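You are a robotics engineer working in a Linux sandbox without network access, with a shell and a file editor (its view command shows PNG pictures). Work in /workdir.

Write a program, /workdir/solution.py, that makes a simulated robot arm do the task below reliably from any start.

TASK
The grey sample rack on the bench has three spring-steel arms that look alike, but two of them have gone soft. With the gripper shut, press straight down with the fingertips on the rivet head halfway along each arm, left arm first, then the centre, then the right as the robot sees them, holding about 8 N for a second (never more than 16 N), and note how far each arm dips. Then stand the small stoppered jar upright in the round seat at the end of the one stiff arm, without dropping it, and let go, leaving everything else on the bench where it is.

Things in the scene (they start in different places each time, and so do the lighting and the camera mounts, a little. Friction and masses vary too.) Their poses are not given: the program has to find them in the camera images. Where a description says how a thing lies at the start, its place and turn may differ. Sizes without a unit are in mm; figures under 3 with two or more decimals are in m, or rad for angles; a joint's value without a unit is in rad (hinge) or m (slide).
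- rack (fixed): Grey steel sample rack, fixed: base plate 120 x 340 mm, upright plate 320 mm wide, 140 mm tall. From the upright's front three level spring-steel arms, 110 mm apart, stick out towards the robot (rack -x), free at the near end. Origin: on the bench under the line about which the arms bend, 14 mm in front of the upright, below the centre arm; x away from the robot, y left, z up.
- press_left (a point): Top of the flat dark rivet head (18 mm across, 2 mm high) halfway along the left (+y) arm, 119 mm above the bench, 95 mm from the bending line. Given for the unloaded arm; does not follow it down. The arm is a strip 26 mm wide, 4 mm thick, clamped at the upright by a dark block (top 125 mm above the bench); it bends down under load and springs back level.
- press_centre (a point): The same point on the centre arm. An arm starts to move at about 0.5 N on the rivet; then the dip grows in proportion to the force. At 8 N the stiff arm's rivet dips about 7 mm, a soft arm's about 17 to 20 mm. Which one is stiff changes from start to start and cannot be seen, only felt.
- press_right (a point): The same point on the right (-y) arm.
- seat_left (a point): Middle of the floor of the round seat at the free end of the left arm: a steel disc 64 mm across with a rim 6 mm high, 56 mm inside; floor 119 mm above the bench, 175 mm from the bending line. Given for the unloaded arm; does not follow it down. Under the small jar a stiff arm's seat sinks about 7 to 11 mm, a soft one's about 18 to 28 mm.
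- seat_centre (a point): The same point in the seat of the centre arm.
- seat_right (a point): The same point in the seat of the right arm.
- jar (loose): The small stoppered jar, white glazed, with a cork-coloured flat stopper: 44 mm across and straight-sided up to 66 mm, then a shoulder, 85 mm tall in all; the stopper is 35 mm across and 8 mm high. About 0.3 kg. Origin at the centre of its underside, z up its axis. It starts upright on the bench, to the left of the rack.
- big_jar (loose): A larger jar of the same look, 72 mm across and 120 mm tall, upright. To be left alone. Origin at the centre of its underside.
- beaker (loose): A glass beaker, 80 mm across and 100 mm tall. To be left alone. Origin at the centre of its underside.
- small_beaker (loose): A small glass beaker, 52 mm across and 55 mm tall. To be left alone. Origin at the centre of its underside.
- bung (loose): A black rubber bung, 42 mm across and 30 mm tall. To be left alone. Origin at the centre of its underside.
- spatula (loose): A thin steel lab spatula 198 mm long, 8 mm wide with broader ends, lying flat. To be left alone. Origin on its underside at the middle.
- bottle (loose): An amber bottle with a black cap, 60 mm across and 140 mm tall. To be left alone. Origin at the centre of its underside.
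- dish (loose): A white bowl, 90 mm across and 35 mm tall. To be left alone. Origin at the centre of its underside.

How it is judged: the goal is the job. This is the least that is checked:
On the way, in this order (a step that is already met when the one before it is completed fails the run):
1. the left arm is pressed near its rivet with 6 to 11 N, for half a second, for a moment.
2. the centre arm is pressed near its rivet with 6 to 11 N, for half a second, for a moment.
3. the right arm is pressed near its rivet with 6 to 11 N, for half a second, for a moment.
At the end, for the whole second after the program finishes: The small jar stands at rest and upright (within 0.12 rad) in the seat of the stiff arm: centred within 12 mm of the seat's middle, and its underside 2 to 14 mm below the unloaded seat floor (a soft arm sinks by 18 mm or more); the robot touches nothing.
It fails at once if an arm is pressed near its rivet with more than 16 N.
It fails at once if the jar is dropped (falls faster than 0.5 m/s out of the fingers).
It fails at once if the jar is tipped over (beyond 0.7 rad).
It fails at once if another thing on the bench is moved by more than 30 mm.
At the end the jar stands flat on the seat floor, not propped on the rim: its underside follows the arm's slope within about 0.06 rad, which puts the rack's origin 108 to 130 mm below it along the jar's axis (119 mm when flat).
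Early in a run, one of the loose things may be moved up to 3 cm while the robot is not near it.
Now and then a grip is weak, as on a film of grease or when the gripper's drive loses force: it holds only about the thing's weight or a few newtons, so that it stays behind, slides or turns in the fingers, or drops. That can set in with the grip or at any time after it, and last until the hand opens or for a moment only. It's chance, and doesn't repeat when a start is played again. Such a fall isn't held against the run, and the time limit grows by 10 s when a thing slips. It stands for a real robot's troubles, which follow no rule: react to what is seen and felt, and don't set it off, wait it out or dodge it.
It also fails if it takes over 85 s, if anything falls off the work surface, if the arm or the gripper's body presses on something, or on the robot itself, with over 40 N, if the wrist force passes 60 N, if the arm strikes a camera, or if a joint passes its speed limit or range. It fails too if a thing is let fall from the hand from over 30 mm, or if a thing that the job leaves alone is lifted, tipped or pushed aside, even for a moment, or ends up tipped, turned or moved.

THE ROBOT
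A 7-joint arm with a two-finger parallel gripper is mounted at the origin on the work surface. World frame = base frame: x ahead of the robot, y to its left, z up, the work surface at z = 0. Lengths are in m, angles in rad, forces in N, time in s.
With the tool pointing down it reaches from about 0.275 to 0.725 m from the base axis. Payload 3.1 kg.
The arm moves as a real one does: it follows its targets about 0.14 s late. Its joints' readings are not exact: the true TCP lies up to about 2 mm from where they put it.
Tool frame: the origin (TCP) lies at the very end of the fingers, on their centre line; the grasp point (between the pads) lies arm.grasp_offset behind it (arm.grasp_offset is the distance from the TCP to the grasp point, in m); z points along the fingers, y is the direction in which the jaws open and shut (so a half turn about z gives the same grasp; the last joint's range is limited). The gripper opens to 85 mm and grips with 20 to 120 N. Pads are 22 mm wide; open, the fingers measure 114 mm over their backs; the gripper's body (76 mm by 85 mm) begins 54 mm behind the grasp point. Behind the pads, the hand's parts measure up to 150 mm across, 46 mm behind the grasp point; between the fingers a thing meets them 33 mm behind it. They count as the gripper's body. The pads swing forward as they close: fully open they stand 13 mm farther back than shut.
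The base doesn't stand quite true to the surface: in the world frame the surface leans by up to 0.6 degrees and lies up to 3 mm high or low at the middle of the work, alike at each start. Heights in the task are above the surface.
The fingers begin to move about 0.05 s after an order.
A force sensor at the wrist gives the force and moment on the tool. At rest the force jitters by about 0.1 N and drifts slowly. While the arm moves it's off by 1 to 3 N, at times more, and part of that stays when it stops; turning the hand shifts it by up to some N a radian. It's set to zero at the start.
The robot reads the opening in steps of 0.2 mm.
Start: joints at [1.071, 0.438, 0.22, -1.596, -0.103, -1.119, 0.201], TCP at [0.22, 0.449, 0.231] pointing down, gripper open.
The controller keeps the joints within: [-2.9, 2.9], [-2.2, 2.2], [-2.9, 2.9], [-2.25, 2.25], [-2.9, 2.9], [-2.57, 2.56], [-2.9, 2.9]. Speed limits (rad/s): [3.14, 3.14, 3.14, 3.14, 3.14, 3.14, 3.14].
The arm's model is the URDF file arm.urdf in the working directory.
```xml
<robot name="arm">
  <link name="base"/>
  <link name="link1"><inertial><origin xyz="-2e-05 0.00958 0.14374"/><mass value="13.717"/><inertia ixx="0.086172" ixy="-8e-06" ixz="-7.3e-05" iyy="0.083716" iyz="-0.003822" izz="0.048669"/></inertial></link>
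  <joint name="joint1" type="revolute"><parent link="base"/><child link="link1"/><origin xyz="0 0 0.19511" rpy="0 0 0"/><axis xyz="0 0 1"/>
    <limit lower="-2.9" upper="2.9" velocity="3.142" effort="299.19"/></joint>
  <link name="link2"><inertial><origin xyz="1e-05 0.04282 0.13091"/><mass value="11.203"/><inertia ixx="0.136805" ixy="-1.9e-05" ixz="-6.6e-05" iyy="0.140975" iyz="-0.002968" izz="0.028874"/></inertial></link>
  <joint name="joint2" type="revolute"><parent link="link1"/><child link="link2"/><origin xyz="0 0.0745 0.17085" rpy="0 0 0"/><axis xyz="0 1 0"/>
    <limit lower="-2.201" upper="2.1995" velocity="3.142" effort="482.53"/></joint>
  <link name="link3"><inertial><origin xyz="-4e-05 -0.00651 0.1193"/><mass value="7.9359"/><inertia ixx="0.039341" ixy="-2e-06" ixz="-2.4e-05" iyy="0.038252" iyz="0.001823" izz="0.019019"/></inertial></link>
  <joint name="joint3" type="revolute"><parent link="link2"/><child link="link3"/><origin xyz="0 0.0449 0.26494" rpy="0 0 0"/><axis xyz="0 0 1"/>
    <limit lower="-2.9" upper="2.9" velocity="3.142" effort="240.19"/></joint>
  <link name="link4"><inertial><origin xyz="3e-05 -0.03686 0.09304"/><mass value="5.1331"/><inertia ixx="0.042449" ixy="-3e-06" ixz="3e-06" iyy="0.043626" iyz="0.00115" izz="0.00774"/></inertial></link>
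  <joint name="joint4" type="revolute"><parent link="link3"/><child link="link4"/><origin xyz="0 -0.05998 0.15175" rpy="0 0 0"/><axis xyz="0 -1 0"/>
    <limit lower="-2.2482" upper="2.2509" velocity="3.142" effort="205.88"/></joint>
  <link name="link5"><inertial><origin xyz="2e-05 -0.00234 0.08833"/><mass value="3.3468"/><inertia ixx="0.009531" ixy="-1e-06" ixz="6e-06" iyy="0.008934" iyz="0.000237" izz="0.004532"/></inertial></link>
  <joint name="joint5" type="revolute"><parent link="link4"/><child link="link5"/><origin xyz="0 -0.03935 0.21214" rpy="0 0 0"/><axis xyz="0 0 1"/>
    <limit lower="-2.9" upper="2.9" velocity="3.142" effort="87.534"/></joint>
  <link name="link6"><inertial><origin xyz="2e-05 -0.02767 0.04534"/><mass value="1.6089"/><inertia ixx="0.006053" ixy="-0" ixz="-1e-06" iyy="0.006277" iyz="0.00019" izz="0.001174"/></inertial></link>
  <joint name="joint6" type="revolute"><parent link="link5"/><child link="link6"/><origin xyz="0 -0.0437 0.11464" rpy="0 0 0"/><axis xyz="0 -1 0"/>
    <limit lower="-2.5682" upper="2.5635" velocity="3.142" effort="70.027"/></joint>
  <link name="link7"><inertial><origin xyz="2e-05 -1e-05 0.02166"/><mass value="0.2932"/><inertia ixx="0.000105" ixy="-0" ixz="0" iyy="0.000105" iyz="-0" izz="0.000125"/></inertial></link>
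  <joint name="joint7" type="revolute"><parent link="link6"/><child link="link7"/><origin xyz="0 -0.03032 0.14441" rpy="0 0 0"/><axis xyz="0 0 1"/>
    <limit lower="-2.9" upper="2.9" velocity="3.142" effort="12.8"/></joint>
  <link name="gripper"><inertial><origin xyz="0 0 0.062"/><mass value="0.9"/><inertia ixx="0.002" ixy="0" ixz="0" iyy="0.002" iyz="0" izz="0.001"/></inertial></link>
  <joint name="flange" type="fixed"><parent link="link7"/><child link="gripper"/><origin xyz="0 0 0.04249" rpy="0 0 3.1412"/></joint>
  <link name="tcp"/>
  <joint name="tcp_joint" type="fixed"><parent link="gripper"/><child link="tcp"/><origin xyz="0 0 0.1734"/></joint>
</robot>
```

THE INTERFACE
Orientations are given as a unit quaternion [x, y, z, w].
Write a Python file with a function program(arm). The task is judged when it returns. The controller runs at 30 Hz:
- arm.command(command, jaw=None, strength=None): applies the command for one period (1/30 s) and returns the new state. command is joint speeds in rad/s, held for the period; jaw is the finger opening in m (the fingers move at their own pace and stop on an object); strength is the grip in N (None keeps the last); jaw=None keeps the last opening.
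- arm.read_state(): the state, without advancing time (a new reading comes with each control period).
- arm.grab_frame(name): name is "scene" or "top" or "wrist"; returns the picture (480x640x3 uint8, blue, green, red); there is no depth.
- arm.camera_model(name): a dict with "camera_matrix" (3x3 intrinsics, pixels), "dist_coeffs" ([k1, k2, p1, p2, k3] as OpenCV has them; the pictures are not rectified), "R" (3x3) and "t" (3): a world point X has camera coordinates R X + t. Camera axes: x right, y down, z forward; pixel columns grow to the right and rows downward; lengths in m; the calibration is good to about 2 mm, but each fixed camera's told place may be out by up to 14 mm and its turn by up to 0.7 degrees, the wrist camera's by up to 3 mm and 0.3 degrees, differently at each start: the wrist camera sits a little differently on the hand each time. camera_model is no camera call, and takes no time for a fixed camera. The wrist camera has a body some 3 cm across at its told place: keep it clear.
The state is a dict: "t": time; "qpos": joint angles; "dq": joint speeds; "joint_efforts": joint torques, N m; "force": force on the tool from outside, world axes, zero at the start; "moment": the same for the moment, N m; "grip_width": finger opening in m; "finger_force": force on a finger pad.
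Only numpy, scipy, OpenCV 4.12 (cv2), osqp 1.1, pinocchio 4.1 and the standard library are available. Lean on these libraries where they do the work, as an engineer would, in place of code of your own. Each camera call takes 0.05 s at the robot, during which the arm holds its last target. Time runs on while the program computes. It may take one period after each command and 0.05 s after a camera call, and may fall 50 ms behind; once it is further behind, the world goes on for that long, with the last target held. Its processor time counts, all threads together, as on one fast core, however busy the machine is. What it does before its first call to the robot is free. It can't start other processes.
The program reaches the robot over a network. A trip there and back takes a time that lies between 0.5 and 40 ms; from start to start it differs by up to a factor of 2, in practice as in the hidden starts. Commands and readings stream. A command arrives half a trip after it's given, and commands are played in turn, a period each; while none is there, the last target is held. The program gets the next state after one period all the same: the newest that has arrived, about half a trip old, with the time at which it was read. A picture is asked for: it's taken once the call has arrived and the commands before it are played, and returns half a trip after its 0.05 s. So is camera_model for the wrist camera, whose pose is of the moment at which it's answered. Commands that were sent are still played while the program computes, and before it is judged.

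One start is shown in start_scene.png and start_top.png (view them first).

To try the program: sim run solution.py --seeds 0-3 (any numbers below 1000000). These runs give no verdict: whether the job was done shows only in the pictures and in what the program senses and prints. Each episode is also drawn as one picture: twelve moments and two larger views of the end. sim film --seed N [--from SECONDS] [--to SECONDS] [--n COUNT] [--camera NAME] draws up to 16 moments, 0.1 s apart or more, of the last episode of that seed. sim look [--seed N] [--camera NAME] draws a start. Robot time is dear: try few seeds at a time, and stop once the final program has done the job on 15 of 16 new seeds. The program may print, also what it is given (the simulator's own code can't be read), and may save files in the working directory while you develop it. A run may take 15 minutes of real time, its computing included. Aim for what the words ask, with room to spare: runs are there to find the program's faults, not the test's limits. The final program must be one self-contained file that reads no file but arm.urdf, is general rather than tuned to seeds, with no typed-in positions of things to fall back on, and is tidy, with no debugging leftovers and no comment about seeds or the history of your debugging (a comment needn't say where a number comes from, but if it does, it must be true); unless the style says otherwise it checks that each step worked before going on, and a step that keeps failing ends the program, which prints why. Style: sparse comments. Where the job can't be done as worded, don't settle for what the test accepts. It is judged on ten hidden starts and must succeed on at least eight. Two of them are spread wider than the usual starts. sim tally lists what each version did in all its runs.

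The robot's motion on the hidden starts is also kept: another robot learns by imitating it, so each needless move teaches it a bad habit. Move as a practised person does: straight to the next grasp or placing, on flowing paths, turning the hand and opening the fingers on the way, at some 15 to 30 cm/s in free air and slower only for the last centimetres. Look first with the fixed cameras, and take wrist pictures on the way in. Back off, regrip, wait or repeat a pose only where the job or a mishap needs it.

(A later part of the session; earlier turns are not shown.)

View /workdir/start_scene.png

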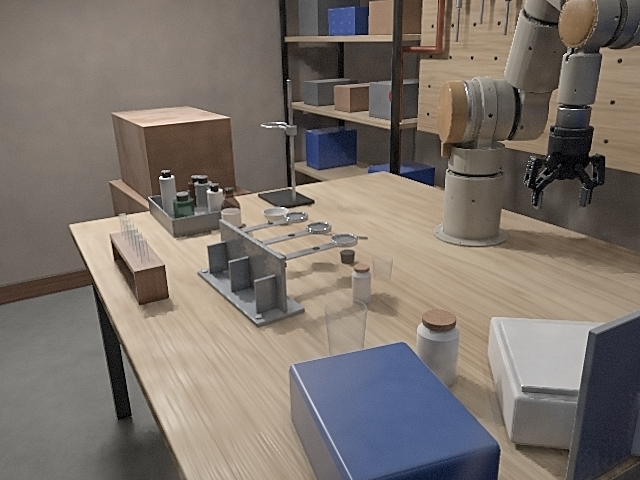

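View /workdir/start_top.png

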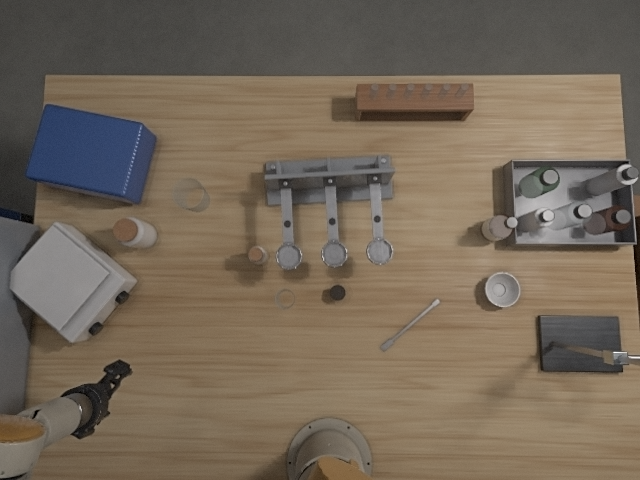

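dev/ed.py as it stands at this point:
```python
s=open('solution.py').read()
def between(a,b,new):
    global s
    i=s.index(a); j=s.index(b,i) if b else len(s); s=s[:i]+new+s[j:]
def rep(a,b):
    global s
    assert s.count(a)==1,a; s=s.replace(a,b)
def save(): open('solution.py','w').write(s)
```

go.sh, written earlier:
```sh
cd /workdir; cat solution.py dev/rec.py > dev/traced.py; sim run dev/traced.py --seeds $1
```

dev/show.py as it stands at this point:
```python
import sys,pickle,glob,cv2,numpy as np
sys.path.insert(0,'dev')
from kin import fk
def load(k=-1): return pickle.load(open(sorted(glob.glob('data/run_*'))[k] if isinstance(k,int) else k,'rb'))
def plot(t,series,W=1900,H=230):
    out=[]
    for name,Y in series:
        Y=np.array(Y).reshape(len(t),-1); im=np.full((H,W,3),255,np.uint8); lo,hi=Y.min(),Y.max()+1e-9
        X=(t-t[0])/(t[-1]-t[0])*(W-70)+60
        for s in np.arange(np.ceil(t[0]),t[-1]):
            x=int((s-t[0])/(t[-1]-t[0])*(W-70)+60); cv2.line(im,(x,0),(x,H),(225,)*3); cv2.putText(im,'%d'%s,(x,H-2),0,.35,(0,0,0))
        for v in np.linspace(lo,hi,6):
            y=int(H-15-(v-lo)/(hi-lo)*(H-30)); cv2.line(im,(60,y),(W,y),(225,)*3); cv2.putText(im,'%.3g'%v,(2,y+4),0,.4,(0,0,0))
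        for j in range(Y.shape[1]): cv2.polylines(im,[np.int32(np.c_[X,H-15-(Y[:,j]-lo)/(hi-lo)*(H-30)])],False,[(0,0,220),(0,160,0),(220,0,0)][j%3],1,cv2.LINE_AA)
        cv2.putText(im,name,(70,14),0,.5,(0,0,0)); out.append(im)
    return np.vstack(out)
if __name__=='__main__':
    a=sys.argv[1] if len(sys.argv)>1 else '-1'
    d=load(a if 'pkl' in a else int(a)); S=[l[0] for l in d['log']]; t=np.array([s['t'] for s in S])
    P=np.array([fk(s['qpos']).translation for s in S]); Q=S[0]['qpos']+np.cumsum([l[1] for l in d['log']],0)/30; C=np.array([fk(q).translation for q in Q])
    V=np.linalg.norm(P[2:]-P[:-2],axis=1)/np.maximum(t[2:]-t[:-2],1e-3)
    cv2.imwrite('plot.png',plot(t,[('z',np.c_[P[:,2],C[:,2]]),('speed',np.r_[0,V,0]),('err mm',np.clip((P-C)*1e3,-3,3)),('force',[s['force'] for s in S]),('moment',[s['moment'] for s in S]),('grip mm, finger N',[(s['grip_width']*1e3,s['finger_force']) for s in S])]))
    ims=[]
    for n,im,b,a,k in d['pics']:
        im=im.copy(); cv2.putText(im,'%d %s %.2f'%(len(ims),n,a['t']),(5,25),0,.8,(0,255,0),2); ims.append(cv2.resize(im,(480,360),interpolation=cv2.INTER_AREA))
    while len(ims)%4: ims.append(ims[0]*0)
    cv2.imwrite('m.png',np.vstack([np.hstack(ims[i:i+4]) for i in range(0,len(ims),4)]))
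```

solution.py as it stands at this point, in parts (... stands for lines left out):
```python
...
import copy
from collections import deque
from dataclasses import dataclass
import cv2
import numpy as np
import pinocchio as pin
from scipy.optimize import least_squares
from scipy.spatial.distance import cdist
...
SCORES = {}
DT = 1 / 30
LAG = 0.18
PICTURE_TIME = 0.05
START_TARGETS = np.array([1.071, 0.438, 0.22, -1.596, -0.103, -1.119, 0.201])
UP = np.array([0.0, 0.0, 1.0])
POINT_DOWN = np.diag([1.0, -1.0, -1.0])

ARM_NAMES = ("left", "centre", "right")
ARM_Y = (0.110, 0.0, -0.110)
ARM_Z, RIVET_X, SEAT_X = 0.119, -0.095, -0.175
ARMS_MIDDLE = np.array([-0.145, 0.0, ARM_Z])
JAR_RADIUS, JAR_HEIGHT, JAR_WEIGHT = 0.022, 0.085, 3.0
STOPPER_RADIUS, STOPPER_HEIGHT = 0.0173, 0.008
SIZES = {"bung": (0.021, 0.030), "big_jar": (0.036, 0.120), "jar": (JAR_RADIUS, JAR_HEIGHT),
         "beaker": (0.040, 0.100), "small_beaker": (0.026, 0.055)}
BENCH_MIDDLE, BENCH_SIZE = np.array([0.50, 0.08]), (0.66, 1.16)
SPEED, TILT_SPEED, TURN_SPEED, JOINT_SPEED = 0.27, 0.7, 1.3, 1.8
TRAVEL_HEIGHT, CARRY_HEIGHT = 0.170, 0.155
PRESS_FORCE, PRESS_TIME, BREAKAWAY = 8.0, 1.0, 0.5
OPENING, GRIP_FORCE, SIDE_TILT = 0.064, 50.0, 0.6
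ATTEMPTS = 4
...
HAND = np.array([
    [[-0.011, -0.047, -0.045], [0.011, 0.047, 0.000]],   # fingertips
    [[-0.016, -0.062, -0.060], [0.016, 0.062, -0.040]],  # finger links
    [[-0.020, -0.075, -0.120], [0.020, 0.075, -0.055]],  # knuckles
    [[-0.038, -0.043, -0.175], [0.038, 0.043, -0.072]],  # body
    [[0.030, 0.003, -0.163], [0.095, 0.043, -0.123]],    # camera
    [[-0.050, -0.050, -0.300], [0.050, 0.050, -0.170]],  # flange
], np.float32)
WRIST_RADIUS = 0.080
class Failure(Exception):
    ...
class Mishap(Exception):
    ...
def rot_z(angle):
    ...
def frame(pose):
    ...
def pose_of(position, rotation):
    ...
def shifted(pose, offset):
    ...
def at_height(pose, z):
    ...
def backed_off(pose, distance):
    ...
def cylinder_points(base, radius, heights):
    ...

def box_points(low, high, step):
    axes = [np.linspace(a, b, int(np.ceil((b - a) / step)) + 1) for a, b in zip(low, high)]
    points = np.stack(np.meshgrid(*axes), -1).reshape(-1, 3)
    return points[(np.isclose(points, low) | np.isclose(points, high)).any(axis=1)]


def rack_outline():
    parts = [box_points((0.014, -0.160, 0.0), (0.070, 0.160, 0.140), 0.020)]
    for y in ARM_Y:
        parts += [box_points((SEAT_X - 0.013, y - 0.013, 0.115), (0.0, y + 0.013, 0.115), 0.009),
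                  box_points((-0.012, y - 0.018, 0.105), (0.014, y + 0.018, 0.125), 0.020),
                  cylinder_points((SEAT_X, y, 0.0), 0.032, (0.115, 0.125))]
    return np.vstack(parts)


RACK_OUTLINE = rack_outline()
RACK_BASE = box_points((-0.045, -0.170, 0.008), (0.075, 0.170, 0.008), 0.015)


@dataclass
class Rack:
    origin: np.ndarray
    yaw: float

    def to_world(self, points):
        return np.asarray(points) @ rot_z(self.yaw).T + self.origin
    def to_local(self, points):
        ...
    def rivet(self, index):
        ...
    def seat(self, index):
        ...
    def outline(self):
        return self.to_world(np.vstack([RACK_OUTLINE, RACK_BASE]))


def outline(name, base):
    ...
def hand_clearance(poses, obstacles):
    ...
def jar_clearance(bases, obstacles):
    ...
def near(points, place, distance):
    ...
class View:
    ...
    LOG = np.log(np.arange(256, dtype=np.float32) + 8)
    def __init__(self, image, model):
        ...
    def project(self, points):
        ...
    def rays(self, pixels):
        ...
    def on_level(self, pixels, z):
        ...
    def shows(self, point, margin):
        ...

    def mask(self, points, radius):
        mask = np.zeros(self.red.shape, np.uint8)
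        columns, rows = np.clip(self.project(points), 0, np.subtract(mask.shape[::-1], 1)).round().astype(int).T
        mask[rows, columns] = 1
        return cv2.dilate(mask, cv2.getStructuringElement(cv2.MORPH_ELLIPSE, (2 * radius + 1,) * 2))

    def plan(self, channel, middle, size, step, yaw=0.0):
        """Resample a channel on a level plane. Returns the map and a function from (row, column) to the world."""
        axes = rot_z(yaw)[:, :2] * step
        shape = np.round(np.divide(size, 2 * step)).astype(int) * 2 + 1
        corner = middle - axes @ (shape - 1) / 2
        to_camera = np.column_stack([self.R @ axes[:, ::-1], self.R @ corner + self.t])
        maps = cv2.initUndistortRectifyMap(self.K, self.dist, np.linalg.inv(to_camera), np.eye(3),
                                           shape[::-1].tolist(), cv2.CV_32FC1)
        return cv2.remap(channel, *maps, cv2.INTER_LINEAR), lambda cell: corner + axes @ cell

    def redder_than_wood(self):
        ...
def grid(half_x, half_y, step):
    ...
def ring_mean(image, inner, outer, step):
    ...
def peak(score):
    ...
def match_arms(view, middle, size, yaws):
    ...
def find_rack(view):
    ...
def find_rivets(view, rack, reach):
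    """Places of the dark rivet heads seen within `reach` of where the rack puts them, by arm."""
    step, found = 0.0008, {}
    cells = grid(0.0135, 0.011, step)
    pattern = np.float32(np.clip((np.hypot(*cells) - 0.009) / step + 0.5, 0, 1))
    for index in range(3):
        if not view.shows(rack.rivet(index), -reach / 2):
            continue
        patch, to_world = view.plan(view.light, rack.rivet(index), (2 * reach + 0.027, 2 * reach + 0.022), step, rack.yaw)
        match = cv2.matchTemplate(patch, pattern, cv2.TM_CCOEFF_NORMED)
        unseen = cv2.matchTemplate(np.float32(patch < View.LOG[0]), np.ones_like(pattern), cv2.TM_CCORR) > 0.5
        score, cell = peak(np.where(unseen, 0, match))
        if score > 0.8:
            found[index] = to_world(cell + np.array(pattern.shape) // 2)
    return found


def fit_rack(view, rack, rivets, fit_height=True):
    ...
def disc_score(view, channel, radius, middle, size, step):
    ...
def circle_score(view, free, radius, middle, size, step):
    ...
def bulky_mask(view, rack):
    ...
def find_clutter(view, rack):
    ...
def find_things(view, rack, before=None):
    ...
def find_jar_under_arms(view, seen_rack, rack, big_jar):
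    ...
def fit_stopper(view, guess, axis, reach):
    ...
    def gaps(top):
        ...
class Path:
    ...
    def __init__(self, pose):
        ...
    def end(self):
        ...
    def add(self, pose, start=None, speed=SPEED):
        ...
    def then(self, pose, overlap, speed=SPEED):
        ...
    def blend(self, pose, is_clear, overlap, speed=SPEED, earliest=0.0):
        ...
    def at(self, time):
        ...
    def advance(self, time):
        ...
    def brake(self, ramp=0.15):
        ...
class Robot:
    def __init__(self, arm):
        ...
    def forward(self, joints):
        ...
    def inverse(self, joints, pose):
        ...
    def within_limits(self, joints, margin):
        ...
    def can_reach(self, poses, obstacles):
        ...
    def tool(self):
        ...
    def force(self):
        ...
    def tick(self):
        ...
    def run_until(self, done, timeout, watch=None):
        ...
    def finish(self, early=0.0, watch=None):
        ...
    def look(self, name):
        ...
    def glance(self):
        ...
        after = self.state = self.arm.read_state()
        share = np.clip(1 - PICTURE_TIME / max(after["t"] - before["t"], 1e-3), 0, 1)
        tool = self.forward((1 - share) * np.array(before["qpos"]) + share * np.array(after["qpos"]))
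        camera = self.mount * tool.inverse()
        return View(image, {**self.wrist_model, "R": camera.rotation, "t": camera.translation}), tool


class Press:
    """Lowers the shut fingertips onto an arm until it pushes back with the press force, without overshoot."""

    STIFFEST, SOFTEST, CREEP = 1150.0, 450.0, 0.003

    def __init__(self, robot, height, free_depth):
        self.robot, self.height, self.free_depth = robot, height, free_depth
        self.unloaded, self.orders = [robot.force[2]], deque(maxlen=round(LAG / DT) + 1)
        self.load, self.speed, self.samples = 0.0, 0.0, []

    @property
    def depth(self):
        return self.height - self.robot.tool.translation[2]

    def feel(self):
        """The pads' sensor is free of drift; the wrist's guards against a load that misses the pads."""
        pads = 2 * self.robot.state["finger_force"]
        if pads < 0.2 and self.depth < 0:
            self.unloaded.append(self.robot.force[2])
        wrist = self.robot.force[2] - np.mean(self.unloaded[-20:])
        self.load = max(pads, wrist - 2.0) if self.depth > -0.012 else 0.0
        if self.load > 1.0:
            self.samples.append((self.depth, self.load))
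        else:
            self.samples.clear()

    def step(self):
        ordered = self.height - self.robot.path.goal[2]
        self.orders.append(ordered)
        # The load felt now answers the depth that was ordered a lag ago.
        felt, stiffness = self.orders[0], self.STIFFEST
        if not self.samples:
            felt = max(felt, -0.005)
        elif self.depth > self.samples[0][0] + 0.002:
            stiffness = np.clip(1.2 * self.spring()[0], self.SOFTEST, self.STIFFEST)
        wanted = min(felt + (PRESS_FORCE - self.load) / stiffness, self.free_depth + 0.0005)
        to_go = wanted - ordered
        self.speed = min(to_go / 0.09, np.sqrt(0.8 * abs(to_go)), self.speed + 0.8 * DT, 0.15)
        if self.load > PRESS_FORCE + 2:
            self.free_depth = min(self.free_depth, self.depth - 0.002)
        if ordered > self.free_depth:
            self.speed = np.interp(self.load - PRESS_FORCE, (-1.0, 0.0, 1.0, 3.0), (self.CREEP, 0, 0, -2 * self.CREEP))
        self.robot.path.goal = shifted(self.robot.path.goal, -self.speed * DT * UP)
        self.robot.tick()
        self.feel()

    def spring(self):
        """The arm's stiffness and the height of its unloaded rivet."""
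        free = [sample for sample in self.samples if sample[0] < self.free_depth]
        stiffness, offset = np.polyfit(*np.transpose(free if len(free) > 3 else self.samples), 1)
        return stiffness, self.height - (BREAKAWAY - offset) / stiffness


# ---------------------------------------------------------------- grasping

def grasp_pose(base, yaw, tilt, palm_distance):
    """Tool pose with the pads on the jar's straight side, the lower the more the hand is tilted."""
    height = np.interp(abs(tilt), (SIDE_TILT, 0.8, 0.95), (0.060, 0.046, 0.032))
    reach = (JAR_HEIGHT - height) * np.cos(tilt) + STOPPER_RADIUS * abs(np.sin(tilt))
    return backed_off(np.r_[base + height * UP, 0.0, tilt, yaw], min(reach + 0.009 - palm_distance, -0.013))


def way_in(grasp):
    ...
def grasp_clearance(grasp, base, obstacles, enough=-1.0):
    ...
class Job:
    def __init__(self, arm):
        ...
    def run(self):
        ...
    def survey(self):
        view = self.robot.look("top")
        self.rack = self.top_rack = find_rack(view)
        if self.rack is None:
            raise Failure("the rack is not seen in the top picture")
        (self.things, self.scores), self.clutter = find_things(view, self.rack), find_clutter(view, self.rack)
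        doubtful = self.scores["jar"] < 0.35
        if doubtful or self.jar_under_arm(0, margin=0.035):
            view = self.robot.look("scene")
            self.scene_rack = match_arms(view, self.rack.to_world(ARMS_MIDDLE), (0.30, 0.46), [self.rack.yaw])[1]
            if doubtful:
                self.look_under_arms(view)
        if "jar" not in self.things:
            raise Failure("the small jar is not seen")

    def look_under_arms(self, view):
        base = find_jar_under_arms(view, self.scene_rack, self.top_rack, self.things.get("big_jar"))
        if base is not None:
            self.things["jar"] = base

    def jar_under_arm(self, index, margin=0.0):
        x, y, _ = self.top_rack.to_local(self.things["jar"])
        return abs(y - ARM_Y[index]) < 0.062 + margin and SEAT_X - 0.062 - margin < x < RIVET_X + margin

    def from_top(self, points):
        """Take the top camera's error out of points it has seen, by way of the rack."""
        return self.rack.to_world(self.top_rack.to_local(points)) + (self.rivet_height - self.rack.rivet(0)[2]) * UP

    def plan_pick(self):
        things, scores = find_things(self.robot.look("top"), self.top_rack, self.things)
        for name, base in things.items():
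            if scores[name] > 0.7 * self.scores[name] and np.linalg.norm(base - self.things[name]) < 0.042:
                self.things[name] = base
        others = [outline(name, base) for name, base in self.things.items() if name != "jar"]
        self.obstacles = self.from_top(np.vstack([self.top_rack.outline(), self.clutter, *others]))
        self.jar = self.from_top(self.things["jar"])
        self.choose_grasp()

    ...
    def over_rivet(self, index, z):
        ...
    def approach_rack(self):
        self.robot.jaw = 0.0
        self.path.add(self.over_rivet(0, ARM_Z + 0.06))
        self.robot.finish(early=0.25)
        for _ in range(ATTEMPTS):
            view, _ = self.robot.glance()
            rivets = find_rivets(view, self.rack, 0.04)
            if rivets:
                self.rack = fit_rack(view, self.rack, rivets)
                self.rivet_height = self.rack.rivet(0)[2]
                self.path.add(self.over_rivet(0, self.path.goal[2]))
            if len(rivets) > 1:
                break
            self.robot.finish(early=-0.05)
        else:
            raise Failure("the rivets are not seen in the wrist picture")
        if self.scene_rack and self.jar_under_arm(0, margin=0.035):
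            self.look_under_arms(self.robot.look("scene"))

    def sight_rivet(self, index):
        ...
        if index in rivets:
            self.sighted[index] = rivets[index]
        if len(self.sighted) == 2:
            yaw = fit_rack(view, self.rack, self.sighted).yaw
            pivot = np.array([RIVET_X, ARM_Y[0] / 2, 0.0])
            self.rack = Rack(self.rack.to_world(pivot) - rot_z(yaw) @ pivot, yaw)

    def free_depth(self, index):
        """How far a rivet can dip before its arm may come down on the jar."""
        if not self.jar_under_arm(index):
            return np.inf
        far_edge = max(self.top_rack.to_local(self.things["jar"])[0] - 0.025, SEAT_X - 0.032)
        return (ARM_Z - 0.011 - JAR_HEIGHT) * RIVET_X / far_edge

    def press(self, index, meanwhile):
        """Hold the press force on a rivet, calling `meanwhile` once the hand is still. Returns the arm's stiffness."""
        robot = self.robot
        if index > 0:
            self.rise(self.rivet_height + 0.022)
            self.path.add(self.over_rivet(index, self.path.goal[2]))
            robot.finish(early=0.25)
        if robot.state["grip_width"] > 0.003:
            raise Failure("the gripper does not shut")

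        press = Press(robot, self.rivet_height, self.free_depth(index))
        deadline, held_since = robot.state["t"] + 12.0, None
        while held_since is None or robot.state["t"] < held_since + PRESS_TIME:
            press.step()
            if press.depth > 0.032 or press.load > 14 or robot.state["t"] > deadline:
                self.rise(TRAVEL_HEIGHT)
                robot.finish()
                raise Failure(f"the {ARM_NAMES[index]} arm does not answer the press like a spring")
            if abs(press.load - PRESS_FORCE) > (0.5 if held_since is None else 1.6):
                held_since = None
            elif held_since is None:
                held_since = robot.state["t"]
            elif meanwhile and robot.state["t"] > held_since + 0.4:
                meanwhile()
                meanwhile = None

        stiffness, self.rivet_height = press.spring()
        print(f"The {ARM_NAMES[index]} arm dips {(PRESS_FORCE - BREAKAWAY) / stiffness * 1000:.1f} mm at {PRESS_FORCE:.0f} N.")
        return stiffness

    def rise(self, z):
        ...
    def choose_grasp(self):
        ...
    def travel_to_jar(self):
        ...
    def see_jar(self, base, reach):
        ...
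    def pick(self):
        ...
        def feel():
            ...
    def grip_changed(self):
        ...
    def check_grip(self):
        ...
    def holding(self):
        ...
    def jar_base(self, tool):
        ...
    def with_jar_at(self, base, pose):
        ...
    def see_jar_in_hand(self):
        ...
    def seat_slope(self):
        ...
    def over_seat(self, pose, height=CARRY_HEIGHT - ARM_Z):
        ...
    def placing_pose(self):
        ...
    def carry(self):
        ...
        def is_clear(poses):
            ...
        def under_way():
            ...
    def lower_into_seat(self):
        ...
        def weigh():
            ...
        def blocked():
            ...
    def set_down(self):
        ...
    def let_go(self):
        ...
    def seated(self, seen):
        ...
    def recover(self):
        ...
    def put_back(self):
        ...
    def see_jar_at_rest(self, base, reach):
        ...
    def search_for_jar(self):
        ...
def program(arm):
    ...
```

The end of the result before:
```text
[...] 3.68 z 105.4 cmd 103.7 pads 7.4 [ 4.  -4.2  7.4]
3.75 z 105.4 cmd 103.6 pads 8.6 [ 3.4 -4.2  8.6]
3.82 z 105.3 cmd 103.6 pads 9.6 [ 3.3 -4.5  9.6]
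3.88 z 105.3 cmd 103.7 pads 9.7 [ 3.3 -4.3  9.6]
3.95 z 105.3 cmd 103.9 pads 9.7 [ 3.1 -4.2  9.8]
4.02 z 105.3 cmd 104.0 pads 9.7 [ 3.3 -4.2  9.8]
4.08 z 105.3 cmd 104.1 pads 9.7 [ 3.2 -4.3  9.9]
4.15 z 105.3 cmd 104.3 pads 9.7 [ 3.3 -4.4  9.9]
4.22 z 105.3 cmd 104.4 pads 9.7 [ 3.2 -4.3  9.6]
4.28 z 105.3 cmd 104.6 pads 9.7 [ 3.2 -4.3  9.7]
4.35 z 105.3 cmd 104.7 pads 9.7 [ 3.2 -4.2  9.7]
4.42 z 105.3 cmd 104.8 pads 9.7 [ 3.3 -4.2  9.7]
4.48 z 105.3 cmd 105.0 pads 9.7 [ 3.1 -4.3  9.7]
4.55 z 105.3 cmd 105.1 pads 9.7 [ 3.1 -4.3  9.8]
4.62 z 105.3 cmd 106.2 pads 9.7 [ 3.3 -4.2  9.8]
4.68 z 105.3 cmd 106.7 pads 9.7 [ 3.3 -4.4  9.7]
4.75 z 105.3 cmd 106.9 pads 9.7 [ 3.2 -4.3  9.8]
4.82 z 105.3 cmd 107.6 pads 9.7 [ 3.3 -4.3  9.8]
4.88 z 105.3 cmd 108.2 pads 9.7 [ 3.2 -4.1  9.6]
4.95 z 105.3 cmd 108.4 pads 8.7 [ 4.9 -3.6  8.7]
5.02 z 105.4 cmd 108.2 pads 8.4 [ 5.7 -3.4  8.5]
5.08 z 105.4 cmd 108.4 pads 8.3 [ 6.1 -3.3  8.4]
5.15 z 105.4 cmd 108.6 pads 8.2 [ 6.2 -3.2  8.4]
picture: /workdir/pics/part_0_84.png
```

```bash
cd /workdir; cat > dev/e10.py <<'E'
from ed import *
between('class Press:','# ---------------------------------------------------------------- grasping','''class Press:
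    """Lowers the shut fingertips onto an arm until it pushes back with the press force, without overshoot.

    Beyond a dip of `free_dip` the arm may come down on the jar, a hard stop, so there the hand only creeps.
    """

    STIFFEST, SOFTEST, CREEP = 1150.0, 450.0, 0.0008

    def __init__(self, robot, height, free_dip):
        self.robot, self.height, self.free_dip = robot, height, free_dip
        self.stiffness, self.load, self.speed = self.STIFFEST, 0.0, 0.0
        self.unloaded, self.samples = [robot.force[2]], []
        self.orders = deque(maxlen=round(LAG / DT) + 1)

    @property
    def dip(self):
        return self.height - self.robot.tool.translation[2]

    @property
    def reached(self):
        if self.dip < self.free_dip:
            return abs(self.load - PRESS_FORCE) < 0.5
        on_jar = self.load > BREAKAWAY + self.stiffness * self.dip + 0.4
        return PRESS_FORCE - (1.4 if on_jar else 0.5) < self.load < PRESS_FORCE + 2.5

    def feel(self):
        """The pads' sensor is free of drift; the wrist's guards against a load that misses the pads."""
        pads, wrist = 2 * self.robot.state["finger_force"], self.robot.force[2]
        if pads < 0.2 and self.dip < 0:
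            self.unloaded.append(wrist)
        self.load = max(pads, wrist - np.mean(self.unloaded[-20:]) - 2.0) if self.dip > -0.014 else 0.0
        if self.load < 1.0:
            self.samples.clear()
        elif self.dip < self.free_dip:
            self.samples.append((self.robot.tool.translation[2], self.load))
            if self.samples[0][0] - self.samples[-1][0] > 0.002:
                slope, offset = np.polyfit(*np.transpose(self.samples), 1)
                self.stiffness, self.height = -slope, (BREAKAWAY - offset) / slope

    def step(self):
        path = self.robot.path
        self.orders.append(path.goal[2])
        # The load felt now answers the height that was ordered a lag ago.
        felt = self.orders[0] if self.samples else min(self.orders[0], self.height + 0.005)
        wanted = felt - (PRESS_FORCE - self.load) / np.clip(1.2 * self.stiffness, self.SOFTEST, self.STIFFEST)
        to_go = path.goal[2] - wanted
        self.speed = min(to_go / 0.09, np.sqrt(0.8 * abs(to_go)), self.speed + 0.8 * DT, 0.15,
                         self.CREEP + max(self.free_dip - self.dip, 0) / 0.5)
        if self.dip > self.free_dip and self.reached:
            self.speed = 0.0
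        path.goal = shifted(path.goal, -self.speed * DT * UP)
        self.robot.tick()
        self.feel()


''')
between('    def free_depth(self','    def press(self','''    def free_dip(self, index):
        """How far a rivet can dip before its arm may come down on the jar."""
        over_jar = self.arm_over_jar(index, 0.010)
        if len(over_jar) == 0:
            return np.inf
        # The tilting arm meets the fingertips at the rivet's inner edge.
        return (ARM_UNDERSIDE - JAR_HEIGHT) * (RIVET_X + RIVET_RADIUS) / (over_jar[:, 0].min() - 0.005) - 0.0008

''')
between('    def jar_under_arm(self','    def from_top','''    def arm_over_jar(self, index, margin):
        """The points of an arm, in the rack's frame, that are over the stopper or within `margin` of it."""
        return near(ARM_OUTLINE + (0.0, ARM_Y[index], 0.0), self.top_rack.to_local(self.things["jar"]), STOPPER_RADIUS + margin)

''')
rep("doubtful or self.jar_under_arm(0, margin=0.035)","doubtful or len(self.arm_over_jar(0, 0.045))")
rep("if self.scene_rack and self.jar_under_arm(0, margin=0.035):","if self.scene_rack and len(self.arm_over_jar(0, 0.045)):")
between('def rack_outline():','RACK_BASE =','''ARM_OUTLINE = np.vstack([box_points((SEAT_X - 0.013, -0.013, 0.115), (0.0, 0.013, 0.115), 0.009),
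                         cylinder_points((SEAT_X, 0.0, 0.0), 0.032, (0.115, 0.125))])
CLAMP_OUTLINE = box_points((-0.012, -0.018, 0.105), (0.014, 0.018, 0.125), 0.020)
''')
between('RACK_BASE =','@dataclass','''RACK_OUTLINE = np.vstack([box_points((0.014, -0.160, 0.0), (0.070, 0.160, 0.140), 0.020),
                          box_points((-0.045, -0.170, 0.008), (0.075, 0.170, 0.008), 0.015),
                          *(part + (0.0, y, 0.0) for y in ARM_Y for part in (ARM_OUTLINE, CLAMP_OUTLINE))])


''')
rep("np.vstack([RACK_OUTLINE, RACK_BASE])","RACK_OUTLINE")
rep("ARM_Z, RIVET_X, SEAT_X = 0.119, -0.095, -0.175","ARM_Z, ARM_UNDERSIDE = 0.119, 0.113\nRIVET_X, RIVET_RADIUS, SEAT_X = -0.095, 0.009, -0.175")
between('        press = Press(robot','    def rise','''        press = Press(robot, self.rivet_height, self.free_dip(index))
        deadline, held_since = robot.state["t"] + 20.0, None
        while held_since is None or robot.state["t"] < held_since + PRESS_TIME:
            press.step()
            if press.dip > 0.032 or robot.state["t"] > deadline:
                self.rise(TRAVEL_HEIGHT)
                robot.finish()
                raise Failure(f"the {ARM_NAMES[index]} arm does not answer the press like a spring")
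            if not -1.7 < press.load - PRESS_FORCE < 2.7:
                held_since = None
            elif held_since is None:
                held_since = robot.state["t"] if press.reached else None
            elif meanwhile and robot.state["t"] > held_since + 0.4:
                meanwhile()
                meanwhile = None

        self.rivet_height = press.height
        print(f"The {ARM_NAMES[index]} arm dips {press.dip * 1000:.1f} mm at {press.load:.1f} N.")
        return press.stiffness

''')
between('        match = cv2.matchTemplate(patch','        if score > 0.8','''        unseen = patch < View.LOG[0]
        patch[unseen] = np.median(patch)
        cut_off = cv2.matchTemplate(np.float32(unseen), np.ones_like(pattern), cv2.TM_CCORR) > 0.12 * pattern.size
        score, cell = peak(np.where(cut_off, 0, cv2.matchTemplate(patch, pattern, cv2.TM_CCOEFF_NORMED)))
''')
rep("(np.hypot(*cells) - 0.009)","(np.hypot(*cells) - RIVET_RADIUS)")
save()
E
PYTHONPATH=dev python dev/e10.py; cat solution.py dev/rec.py > dev/traced.py; for s in 84 63 98 7; do sim run dev/traced.py --seeds $s > dev/out_$s.txt & done; wait; cat dev/out_{84,63,98,7}.txt
```

```text
seed 84: ran (26.64 s, 0.51 s of it while the program computed)
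  peaks (forces smoothed over 0.04 s; joint_speed as a share of its limit): {'wrist_N': 9.71, 'joint_speed': 0.57}
  printed:
      first yaw 5.79 top 5.26
    The left arm dips 13.5 mm at 7.9 N.
      sighted [1] yaw 5.79
    The centre arm dips 18.1 mm at 8.0 N.
      [12.8] grasp yaw -60 tilt -55 gap 21
    The right arm dips 7.1 mm at 8.0 N.
    The right arm is the stiff one.
      [15.9] see_jar [-26.8  -3.6   0. ] in rack [-194.3  141.     2.8]
      [16.0] grasp yaw -90 tilt -55 gap 20
      [18.0] see_jar [0.2 0.6 0. ] in rack [-194.1  141.6    2.8]
      [22.3] in hand [ 44.5  -1.9 -39.5] Fz -3.1
      [24.2] in hand [ 44.6  -1.8 -39.7] Fz 0.4
      [25.3] see_jar [0.1 0.1 0. ] in rack [-177.2 -109.9  109.5]
      [25.3] seat error [ 2.   0.3 -0.6] sag 8.7
      last yaw 5.79
    The jar stands in its seat.
      presses (pads): ['3.4s med 6.6 max 7.9', '1.8s med 7.9 max 8.1', '1.6s med 7.9 max 8.0']
      data/run_1799223619066644434.pkl
seed 84 drawn, picture: /workdir/pics/film_28_84.png
1 run
seed 63: ran (24.96 s, 0.25 s of it while the program computed)
  peaks (forces smoothed over 0.04 s; joint_speed as a share of its limit): {'wrist_N': 9.41, 'joint_speed': 0.57}
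  printed:
      first yaw 0.74 top 0.29
    The left arm dips 13.3 mm at 7.9 N.
      sighted [1, 2] yaw 0.17
    The centre arm dips 7.1 mm at 8.0 N.
      [13.8] grasp yaw -30 tilt -55 gap 16
    The right arm dips 17.7 mm at 8.0 N.
    The centre arm is the stiff one.
      [16.9] see_jar [ 0.1 -0.4  0. ] in rack [-177.3  121.4    2.4]
      [20.7] in hand [ 43.2  -3.  -43.8] Fz -1.4
      [22.5] in hand [ 43.3  -2.8 -44. ] Fz 1.2
      [23.6] see_jar [-0.6  0.2  0. ] in rack [-1.800e+02 -1.000e-01  1.114e+02]
      [23.7] seat error [-0.7 -0.1  1.3] sag 8.7
      last yaw 0.17
    The jar stands in its seat.
      presses (pads): ['4.2s med 6.8 max 7.9', '1.7s med 7.9 max 8.0', '1.8s med 7.9 max 8.2']
      data/run_1799223618461167641.pkl
seed 63 drawn, picture: /workdir/pics/film_30_63.png
1 run
seed 98: ran (21.08 s, 0.3 s of it while the program computed)
  peaks (forces smoothed over 0.04 s; joint_speed as a share of its limit): {'wrist_N': 10.29, 'joint_speed': 0.25}
  printed:
      first yaw -2.09 top -2.39
    The left arm dips 15.9 mm at 8.0 N.
      sighted [] yaw -2.09
    The centre arm dips 17.7 mm at 8.0 N.
      [10.4] grasp yaw 75 tilt 30 gap 13
    The right arm dips 7.1 mm at 8.0 N.
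    The right arm is the stiff one.
      [12.9] see_jar [-2.8  2.   0. ] in rack [-135.2  150.7    0.9]
      [16.7] in hand [-14.   -1.8 -31.8] Fz -1.9
      [18.6] in hand [-13.8  -1.8 -32. ] Fz 0.6
      [19.7] see_jar [-2.  -1.8  0. ] in rack [-180.9 -111.8  108. ]
      [19.8] seat error [-1.6 -1.7 -2. ] sag 8.8
      last yaw -2.09
    The jar stands in its seat.
      presses (pads): ['1.8s med 7.9 max 8.1', '1.9s med 7.9 max 8.1', '1.6s med 7.9 max 8.0']
      data/run_1799223616004771174.pkl
seed 98 drawn, picture: /workdir/pics/film_31_98.png
1 run
seed 7: ran (20.57 s, 0.2 s of it while the program computed)
  peaks (forces smoothed over 0.04 s; joint_speed as a share of its limit): {'wrist_N': 10.94, 'joint_speed': 0.2}
  printed:
      first yaw -2.89 top -3.36
    The left arm dips 18.1 mm at 8.0 N.
      sighted [1, 2] yaw -3.75
    The centre arm dips 15.8 mm at 8.0 N.
      [10.5] grasp yaw 0 tilt 0 gap 55
    The right arm dips 7.1 mm at 8.0 N.
    The right arm is the stiff one.
      [12.9] see_jar [-0.5  1.2  0. ] in rack [-152.2  273.9    2.1]
      [16.3] in hand [  0.9  -1.6 -41.9] Fz -4.7
      [18.1] in hand [  0.7  -1.6 -41.9] Fz 0.9
      [19.2] see_jar [-1.2  0.3  0. ] in rack [-180.4 -109.7  109.5]
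      [19.3] seat error [-1.1  0.4 -0.6] sag 8.7
      last yaw -3.16
    The jar stands in its seat.
      presses (pads): ['1.8s med 7.9 max 8.3', '1.8s med 7.9 max 8.1', '1.6s med 7.9 max 8.0']
      data/run_1799223614350538201.pkl
seed 7 drawn, picture: /workdir/pics/film_29_7.png
1 run
```

```bash
cd /workdir; python dev/show.py data/run_1799223616004771174.pkl
```

View /workdir/m.png

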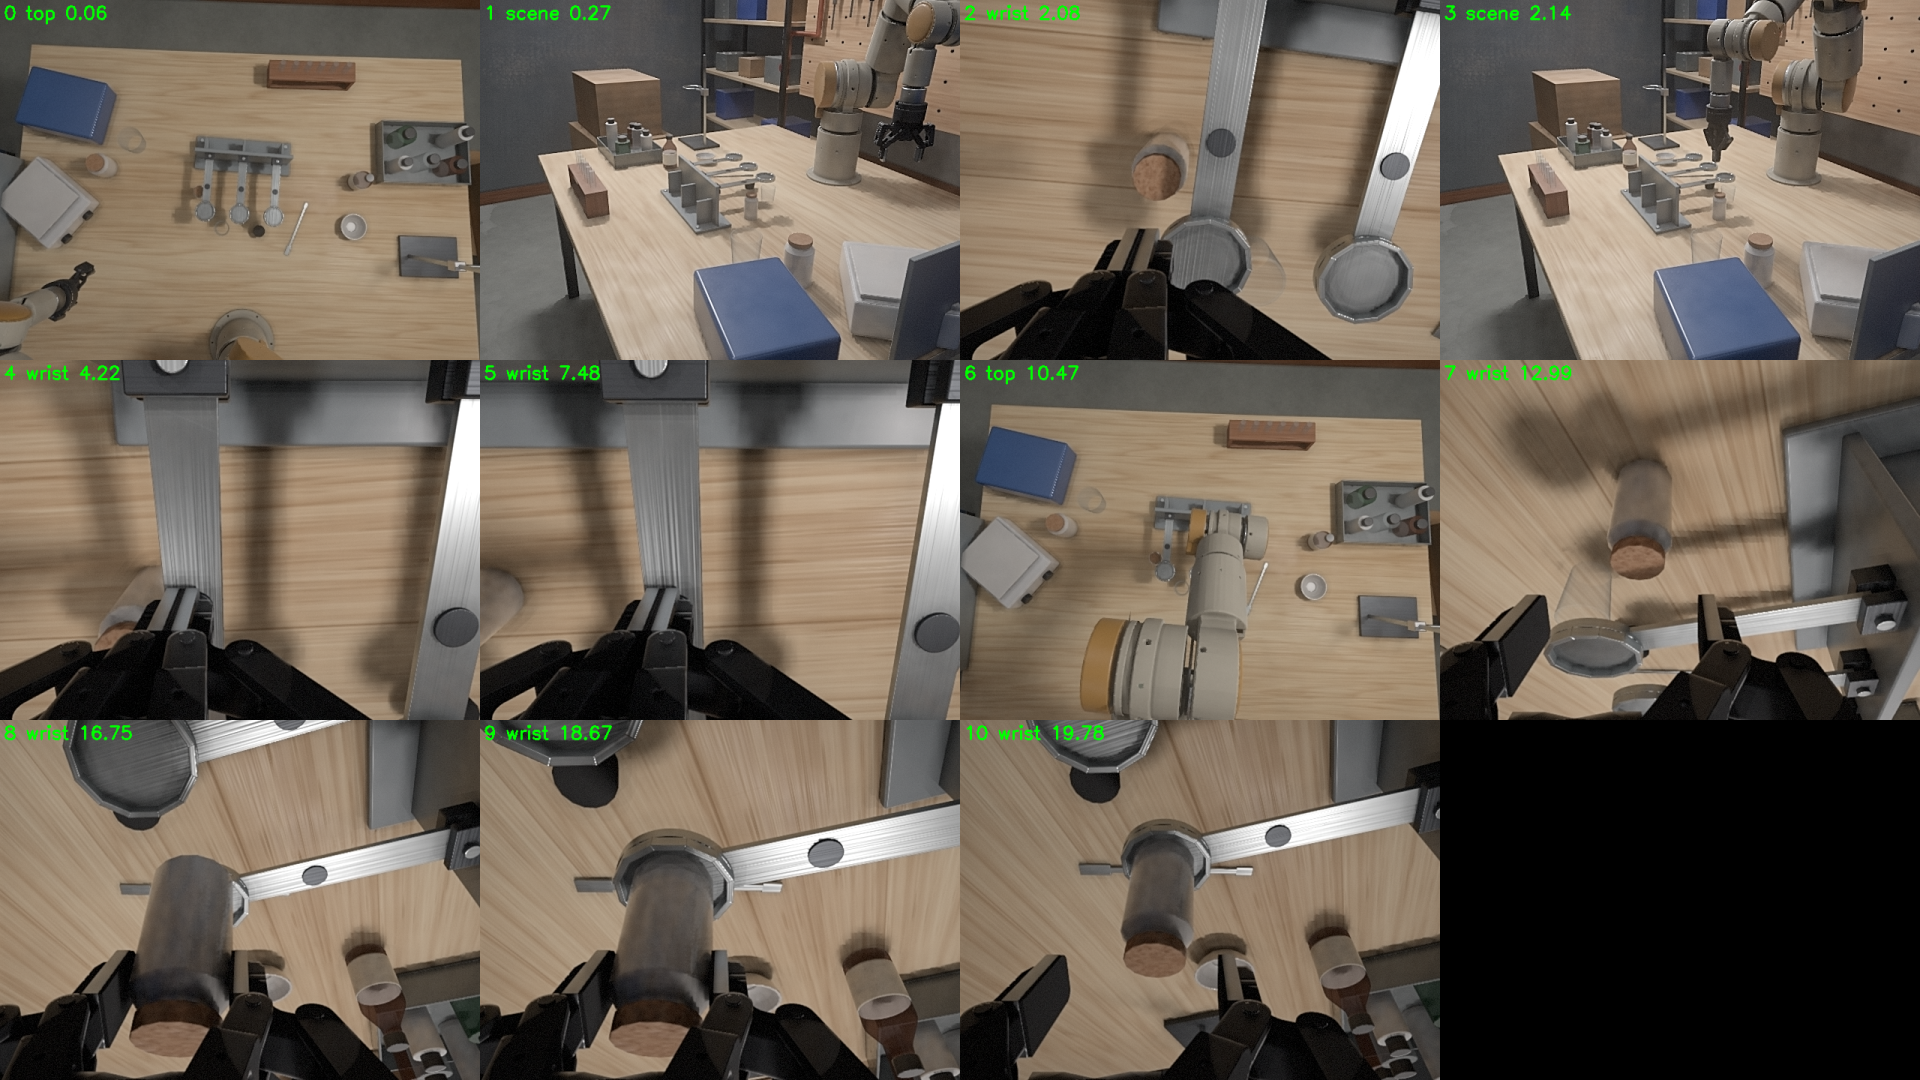

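```bash
cd /workdir; cat > dev/e11.py <<'E'
from ed import *
rep("return cv2.remap(channel, *maps, cv2.INTER_LINEAR), lambda","return cv2.remap(channel, *maps, cv2.INTER_LINEAR, borderValue=outside), lambda")
rep("step, yaw=0.0):\n        \"\"\"Resample","step, yaw=0.0, outside=0.0):\n        \"\"\"Resample")
rep("0.022), step, rack.yaw)","0.022), step, rack.yaw, np.nan)")
rep('''        unseen = patch < View.LOG[0]
        patch[unseen] = np.median(patch)''','''        unseen = np.isnan(patch)
        patch[unseen] = np.nanmedian(patch)''')
rep("        if score > 0.8:\n","        SCORES['rivet%d' % index] = score\n        if score > 0.8:\n")
save()
E
PYTHONPATH=dev python dev/e11.py; cat > dev/t_sight.py <<'E'
import sys,glob; sys.path[:0]=['.','dev']
from solution import *; from show import load,fk
np.set_printoptions(precision=1,suppress=True)
for f in sorted(glob.glob('data/run_*'))[-7:]:
    d=load(f); r=find_rack(View(d['pics'][0][1],d['models']['top'])); wm=d['models']['wrist']; mount=pin.SE3(wm['R'],wm['t'])*fk(d['pics'][0][2]['qpos'])
    W=[p for p in d['pics'] if p[0]=='wrist']
    for i,(n,im,b,a,k) in enumerate(W[:3]):
        T=fk(b['qpos']); C=mount*T.inverse(); w=View(im,{**wm,'R':C.rotation,'t':C.translation}); SCORES.clear()
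        rv=find_rivets(w,r,0.04 if i==0 else 0.012)
        if i==0: r=fit_rack(w,r,rv); print(f,r.origin*1e3,SCORES)
        else: print('   ',{k:round(v,2) for k,v in SCORES.items()},{k:r.to_local(v)*1e3 for k,v in rv.items()})
E
python dev/t_sight.py
```

```text
data/run_1799223520894717786.pkl [675.7  93.1  -1.9] {'rivet0': 0.9717209339141846, 'rivet1': 0.9593020081520081}
    {'rivet0': 0.31, 'rivet1': 0.84} {1: array([-94.3,  -0.7, 119. ])}
    {'rivet1': 0.31, 'rivet2': 0.88} {2: array([ -95.7, -110.7,  119. ])}
data/run_1799223521867442192.pkl [675.8  15.2  -4.5] {'rivet0': 0.9552459716796875, 'rivet1': 0.9723830819129944}
    {'rivet0': 0.41, 'rivet1': 0.88} {1: array([-95.9,  -0.5, 119. ])}
    {'rivet1': 0.42, 'rivet2': 0.87} {2: array([ -96.2, -110. ,  119. ])}
data/run_1799223522187150591.pkl [684.9 116.5  -3.1] {'rivet0': 0.9724271893501282, 'rivet1': 0.9647530317306519}
    {'rivet0': 0.32, 'rivet1': 0.89} {1: array([-95. ,  -0.1, 119. ])}
    {'rivet1': 0.38, 'rivet2': 0.89} {2: array([ -96.2, -109.9,  119. ])}
data/run_1799223614350538201.pkl [699.9  17.4  -1.9] {'rivet0': 0.9761108756065369, 'rivet1': 0.9367160797119141}
    {'rivet0': 0.33, 'rivet1': 0.91} {1: array([-93.7,  -2.2, 119. ])}
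    {'rivet1': 0.4, 'rivet2': 0.89} {2: array([ -95.8, -112.2,  119. ])}
data/run_1799223616004771174.pkl [603.7  19.   -0.7] {'rivet0': 0.9339566230773926, 'rivet1': 0.8433993458747864}
    {'rivet0': 0.32, 'rivet1': 0.79} {}
    {'rivet1': 0.31, 'rivet2': 0.78} {}
data/run_1799223618461167641.pkl [684.9 116.4  -3.1] {'rivet0': 0.9723613858222961, 'rivet1': 0.9645087718963623}
    {'rivet0': 0.33, 'rivet1': 0.89} {1: array([-95. ,  -0.1, 119. ])}
    {'rivet1': 0.37, 'rivet2': 0.9} {2: array([ -96.1, -109.9,  119. ])}
data/run_1799223619066644434.pkl [610.4  45.6  -2.4] {'rivet0': 0.9625106453895569, 'rivet1': 0.9236375689506531}
    {'rivet0': 0.23, 'rivet1': 0.9} {1: array([-94.8,  -0.2, 119. ])}
    {'rivet1': 0.38, 'rivet2': 0.89} {2: array([ -95.9, -110.5,  119. ])}
```

```bash
cd /workdir; cat > dev/e12.py <<'E'
from ed import *
rep("        if score > 0.8:\n","        if score > 0.7:\n")
rep('''        things, scores = find_things(self.robot.look("top"), self.top_rack, self.things)
''','''        things, scores = find_things(self.robot.look("top"), self.top_rack, self.things)
        if self.scene_rack and scores["jar"] < 0.35 and len(self.arm_over_jar(0, 0.045)):
            self.look_under_arms(self.robot.look("scene"))
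''')
save()
E
PYTHONPATH=dev python dev/e12.py; bash dev/go.sh 200-207 | grep -v -e 'yaw [-0-9.]*$' -e 'first yaw' -e printed -e drawn
```

```text
seed 200: ran (21.18 s, 0.21 s of it while the program computed)
  peaks (forces smoothed over 0.04 s; joint_speed as a share of its limit): {'wrist_N': 11.72, 'joint_speed': 0.18}
    The left arm dips 15.6 mm at 8.0 N.
    The centre arm dips 7.1 mm at 8.0 N.
      [10.6] grasp yaw 0 tilt 0 gap 1000
    The right arm dips 17.7 mm at 8.0 N.
    The centre arm is the stiff one.
      [13.4] see_jar [-3.8  4.1  0. ] in rack [-243.4  380.1    2.7]
      [16.9] in hand [  2.1  -2.  -40.3] Fz -2.0
      [18.7] in hand [  1.8  -2.2 -39.9] Fz 0.6
      [19.8] see_jar [-0.7  0.1  0. ] in rack [-179.9    0.4  108.5]
      [19.9] seat error [-0.6  0.5 -1.7] sag 8.7
    The jar stands in its seat.
      presses (pads): ['1.8s med 7.9 max 8.1', '1.6s med 7.9 max 8.0', '1.8s med 7.9 max 8.2']
      data/run_1799223672460114284.pkl
seed 201: ran (19.33 s, 0.22 s of it while the program computed)
  peaks (forces smoothed over 0.04 s; joint_speed as a share of its limit): {'wrist_N': 11.8, 'joint_speed': 0.21}
    The left arm dips 7.1 mm at 8.0 N.
    The centre arm dips 17.7 mm at 8.0 N.
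      [10.2] grasp yaw 0 tilt 0 gap 46
    The right arm dips 15.9 mm at 8.0 N.
    The left arm is the stiff one.
      [12.4] see_jar [ 0.1 -0.4  0. ] in rack [-78.  243.2   3.4]
      [15.1] in hand [ -1.   -1.7 -38.8] Fz -2.8
      [16.9] in hand [ -1.5  -1.9 -38.2] Fz 0.7
      [18.0] see_jar [0.2 0.1 0. ] in rack [-179.3  110.3  109.7]
      [18.0] seat error [-0.   0.3 -0.3] sag 8.8
    The jar stands in its seat.
      presses (pads): ['1.6s med 8.0 max 8.0', '1.8s med 7.9 max 8.1', '1.6s med 8.0 max 8.1']
      data/run_1799223669187134313.pkl
seed 202: ran (19.92 s, 0.21 s of it while the program computed)
  peaks (forces smoothed over 0.04 s; joint_speed as a share of its limit): {'wrist_N': 13.54, 'joint_speed': 0.2}
    The left arm dips 16.1 mm at 8.0 N.
    The centre arm dips 7.0 mm at 8.0 N.
      [10.4] grasp yaw 0 tilt 0 gap 18
    The right arm dips 18.6 mm at 7.9 N.
    The centre arm is the stiff one.
      [12.7] see_jar [-2.4  1.7  0. ] in rack [-288.8  191.3    3.4]
      [15.6] in hand [ -0.2  -2.6 -39.5] Fz -5.1
      [17.4] in hand [ -0.3  -2.7 -39.4] Fz 0.2
      [18.6] see_jar [-0.7 -0.3  0. ] in rack [-179.7   -0.   109.6]
      [18.6] seat error [-0.4 -0.  -0.6] sag 8.7
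    The jar stands in its seat.
      presses (pads): ['1.8s med 7.9 max 8.0', '1.7s med 7.9 max 8.0', '1.8s med 7.9 max 8.0']
      data/run_1799223669253392631.pkl
seed 203: ran (5.15 s, 0.14 s of it while the program computed)
  peaks (forces smoothed over 0.04 s; joint_speed as a share of its limit): {'wrist_N': 3.44, 'joint_speed': 0.2}
    Stopped: the left arm does not answer the press like a spring.
      presses (pads): []
      data/run_1799223658935368921.pkl
seed 204: ran (20.01 s, 0.2 s of it while the program computed)
  peaks (forces smoothed over 0.04 s; joint_speed as a share of its limit): {'wrist_N': 13.09, 'joint_speed': 0.23}
    The left arm dips 6.8 mm at 8.0 N.
    The centre arm dips 17.8 mm at 8.0 N.
      [10.6] grasp yaw 15 tilt 0 gap 17
    The right arm dips 15.8 mm at 8.0 N.
    The left arm is the stiff one.
      [13.1] see_jar [ 14.8 -20.7   0. ] in rack [-283.1  223.4    3.9]
      [15.8] in hand [ -0.2  -1.7 -40.7] Fz -2.4
      [17.5] in hand [ -0.2  -1.6 -40.8] Fz 0.7
      [18.7] see_jar [-0.8  0.3  0. ] in rack [-179.4  109.8  111.5]
      [18.7] seat error [-0.4 -0.2  1. ] sag 8.4
    The jar stands in its seat.
      presses (pads): ['1.6s med 8.0 max 8.0', '1.9s med 7.9 max 8.2', '1.8s med 7.9 max 8.2']
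      data/run_1799223677304022159.pkl
seed 205: ran (20.43 s, 0.19 s of it while the program computed)
  peaks (forces smoothed over 0.04 s; joint_speed as a share of its limit): {'wrist_N': 12.84, 'joint_speed': 0.19}
    The left arm dips 16.0 mm at 8.0 N.
    The centre arm dips 7.1 mm at 8.0 N.
      [10.5] grasp yaw 0 tilt 0 gap 74
    The right arm dips 17.9 mm at 8.0 N.
    The centre arm is the stiff one.
      [13.0] see_jar [-1.7  0.4  0. ] in rack [-264.5  266.7    0.4]
      [16.0] in hand [ -0.   -3.3 -40.6] Fz -3.0
      [18.0] in hand [ -0.2  -3.2 -40.6] Fz 1.1
      [19.1] see_jar [-0.7 -0.3  0. ] in rack [-179.8   -0.3  106.4]
      [19.1] seat error [-0.6 -0.3 -3.7] sag 8.8
    The jar stands in its seat.
      presses (pads): ['1.8s med 7.9 max 8.2', '1.7s med 7.9 max 8.0', '1.8s med 7.9 max 8.2']
      data/run_1799223687846129109.pkl
seed 206: ran (19.46 s, 0.18 s of it while the program computed)
  peaks (forces smoothed over 0.04 s; joint_speed as a share of its limit): {'wrist_N': 10.91, 'joint_speed': 0.19}
    The left arm dips 7.2 mm at 8.0 N.
    The centre arm dips 15.8 mm at 8.0 N.
      [10.2] grasp yaw 0 tilt 0 gap 26
    The right arm dips 17.9 mm at 8.0 N.
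    The left arm is the stiff one.
      [12.6] see_jar [-3.8  7.2  0. ] in rack [-144.   269.2    3.3]
      [15.2] in hand [  0.7  -1.5 -38.6] Fz -2.9
      [17.0] in hand [  1.4  -1.2 -40.6] Fz 0.8
      [18.1] see_jar [-0.1  0.3  0. ] in rack [-178.6  110.1  111.5]
      [18.2] seat error [0.7 0.1 1.4] sag 8.8
    The jar stands in its seat.
      presses (pads): ['1.6s med 7.9 max 8.0', '1.8s med 7.9 max 8.1', '1.8s med 7.9 max 8.1']
      data/run_1799223689348381054.pkl
seed 207: ran (20.88 s, 0.2 s of it while the program computed)
  peaks (forces smoothed over 0.04 s; joint_speed as a share of its limit): {'wrist_N': 12.84, 'joint_speed': 0.21}
    The left arm dips 7.5 mm at 8.1 N.
    The centre arm dips 17.5 mm at 8.0 N.
      [10.5] grasp yaw 0 tilt 0 gap 35
    The right arm dips 15.5 mm at 8.0 N.
    The left arm is the stiff one.
      [13.3] see_jar [ 1.3 -2.2  0. ] in rack [-239.5  354.1    2.9]
      [16.2] in hand [ -5.9  -6.7 -31.3] Fz -3.4
      [18.4] in hand [ -4.8  -6.2 -33.1] Fz -1.4
      [19.5] see_jar [ 2.9 -2.8  0. ] in rack [-175.4  106.7  107.8]
      [19.6] seat error [ 4.1 -3.2 -2. ] sag 9.1
    The jar stands in its seat.
      presses (pads): ['1.7s med 8.1 max 8.1', '1.8s med 7.9 max 8.1', '1.6s med 8.0 max 8.0']
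      data/run_1799223692120196216.pkl
8 run
```

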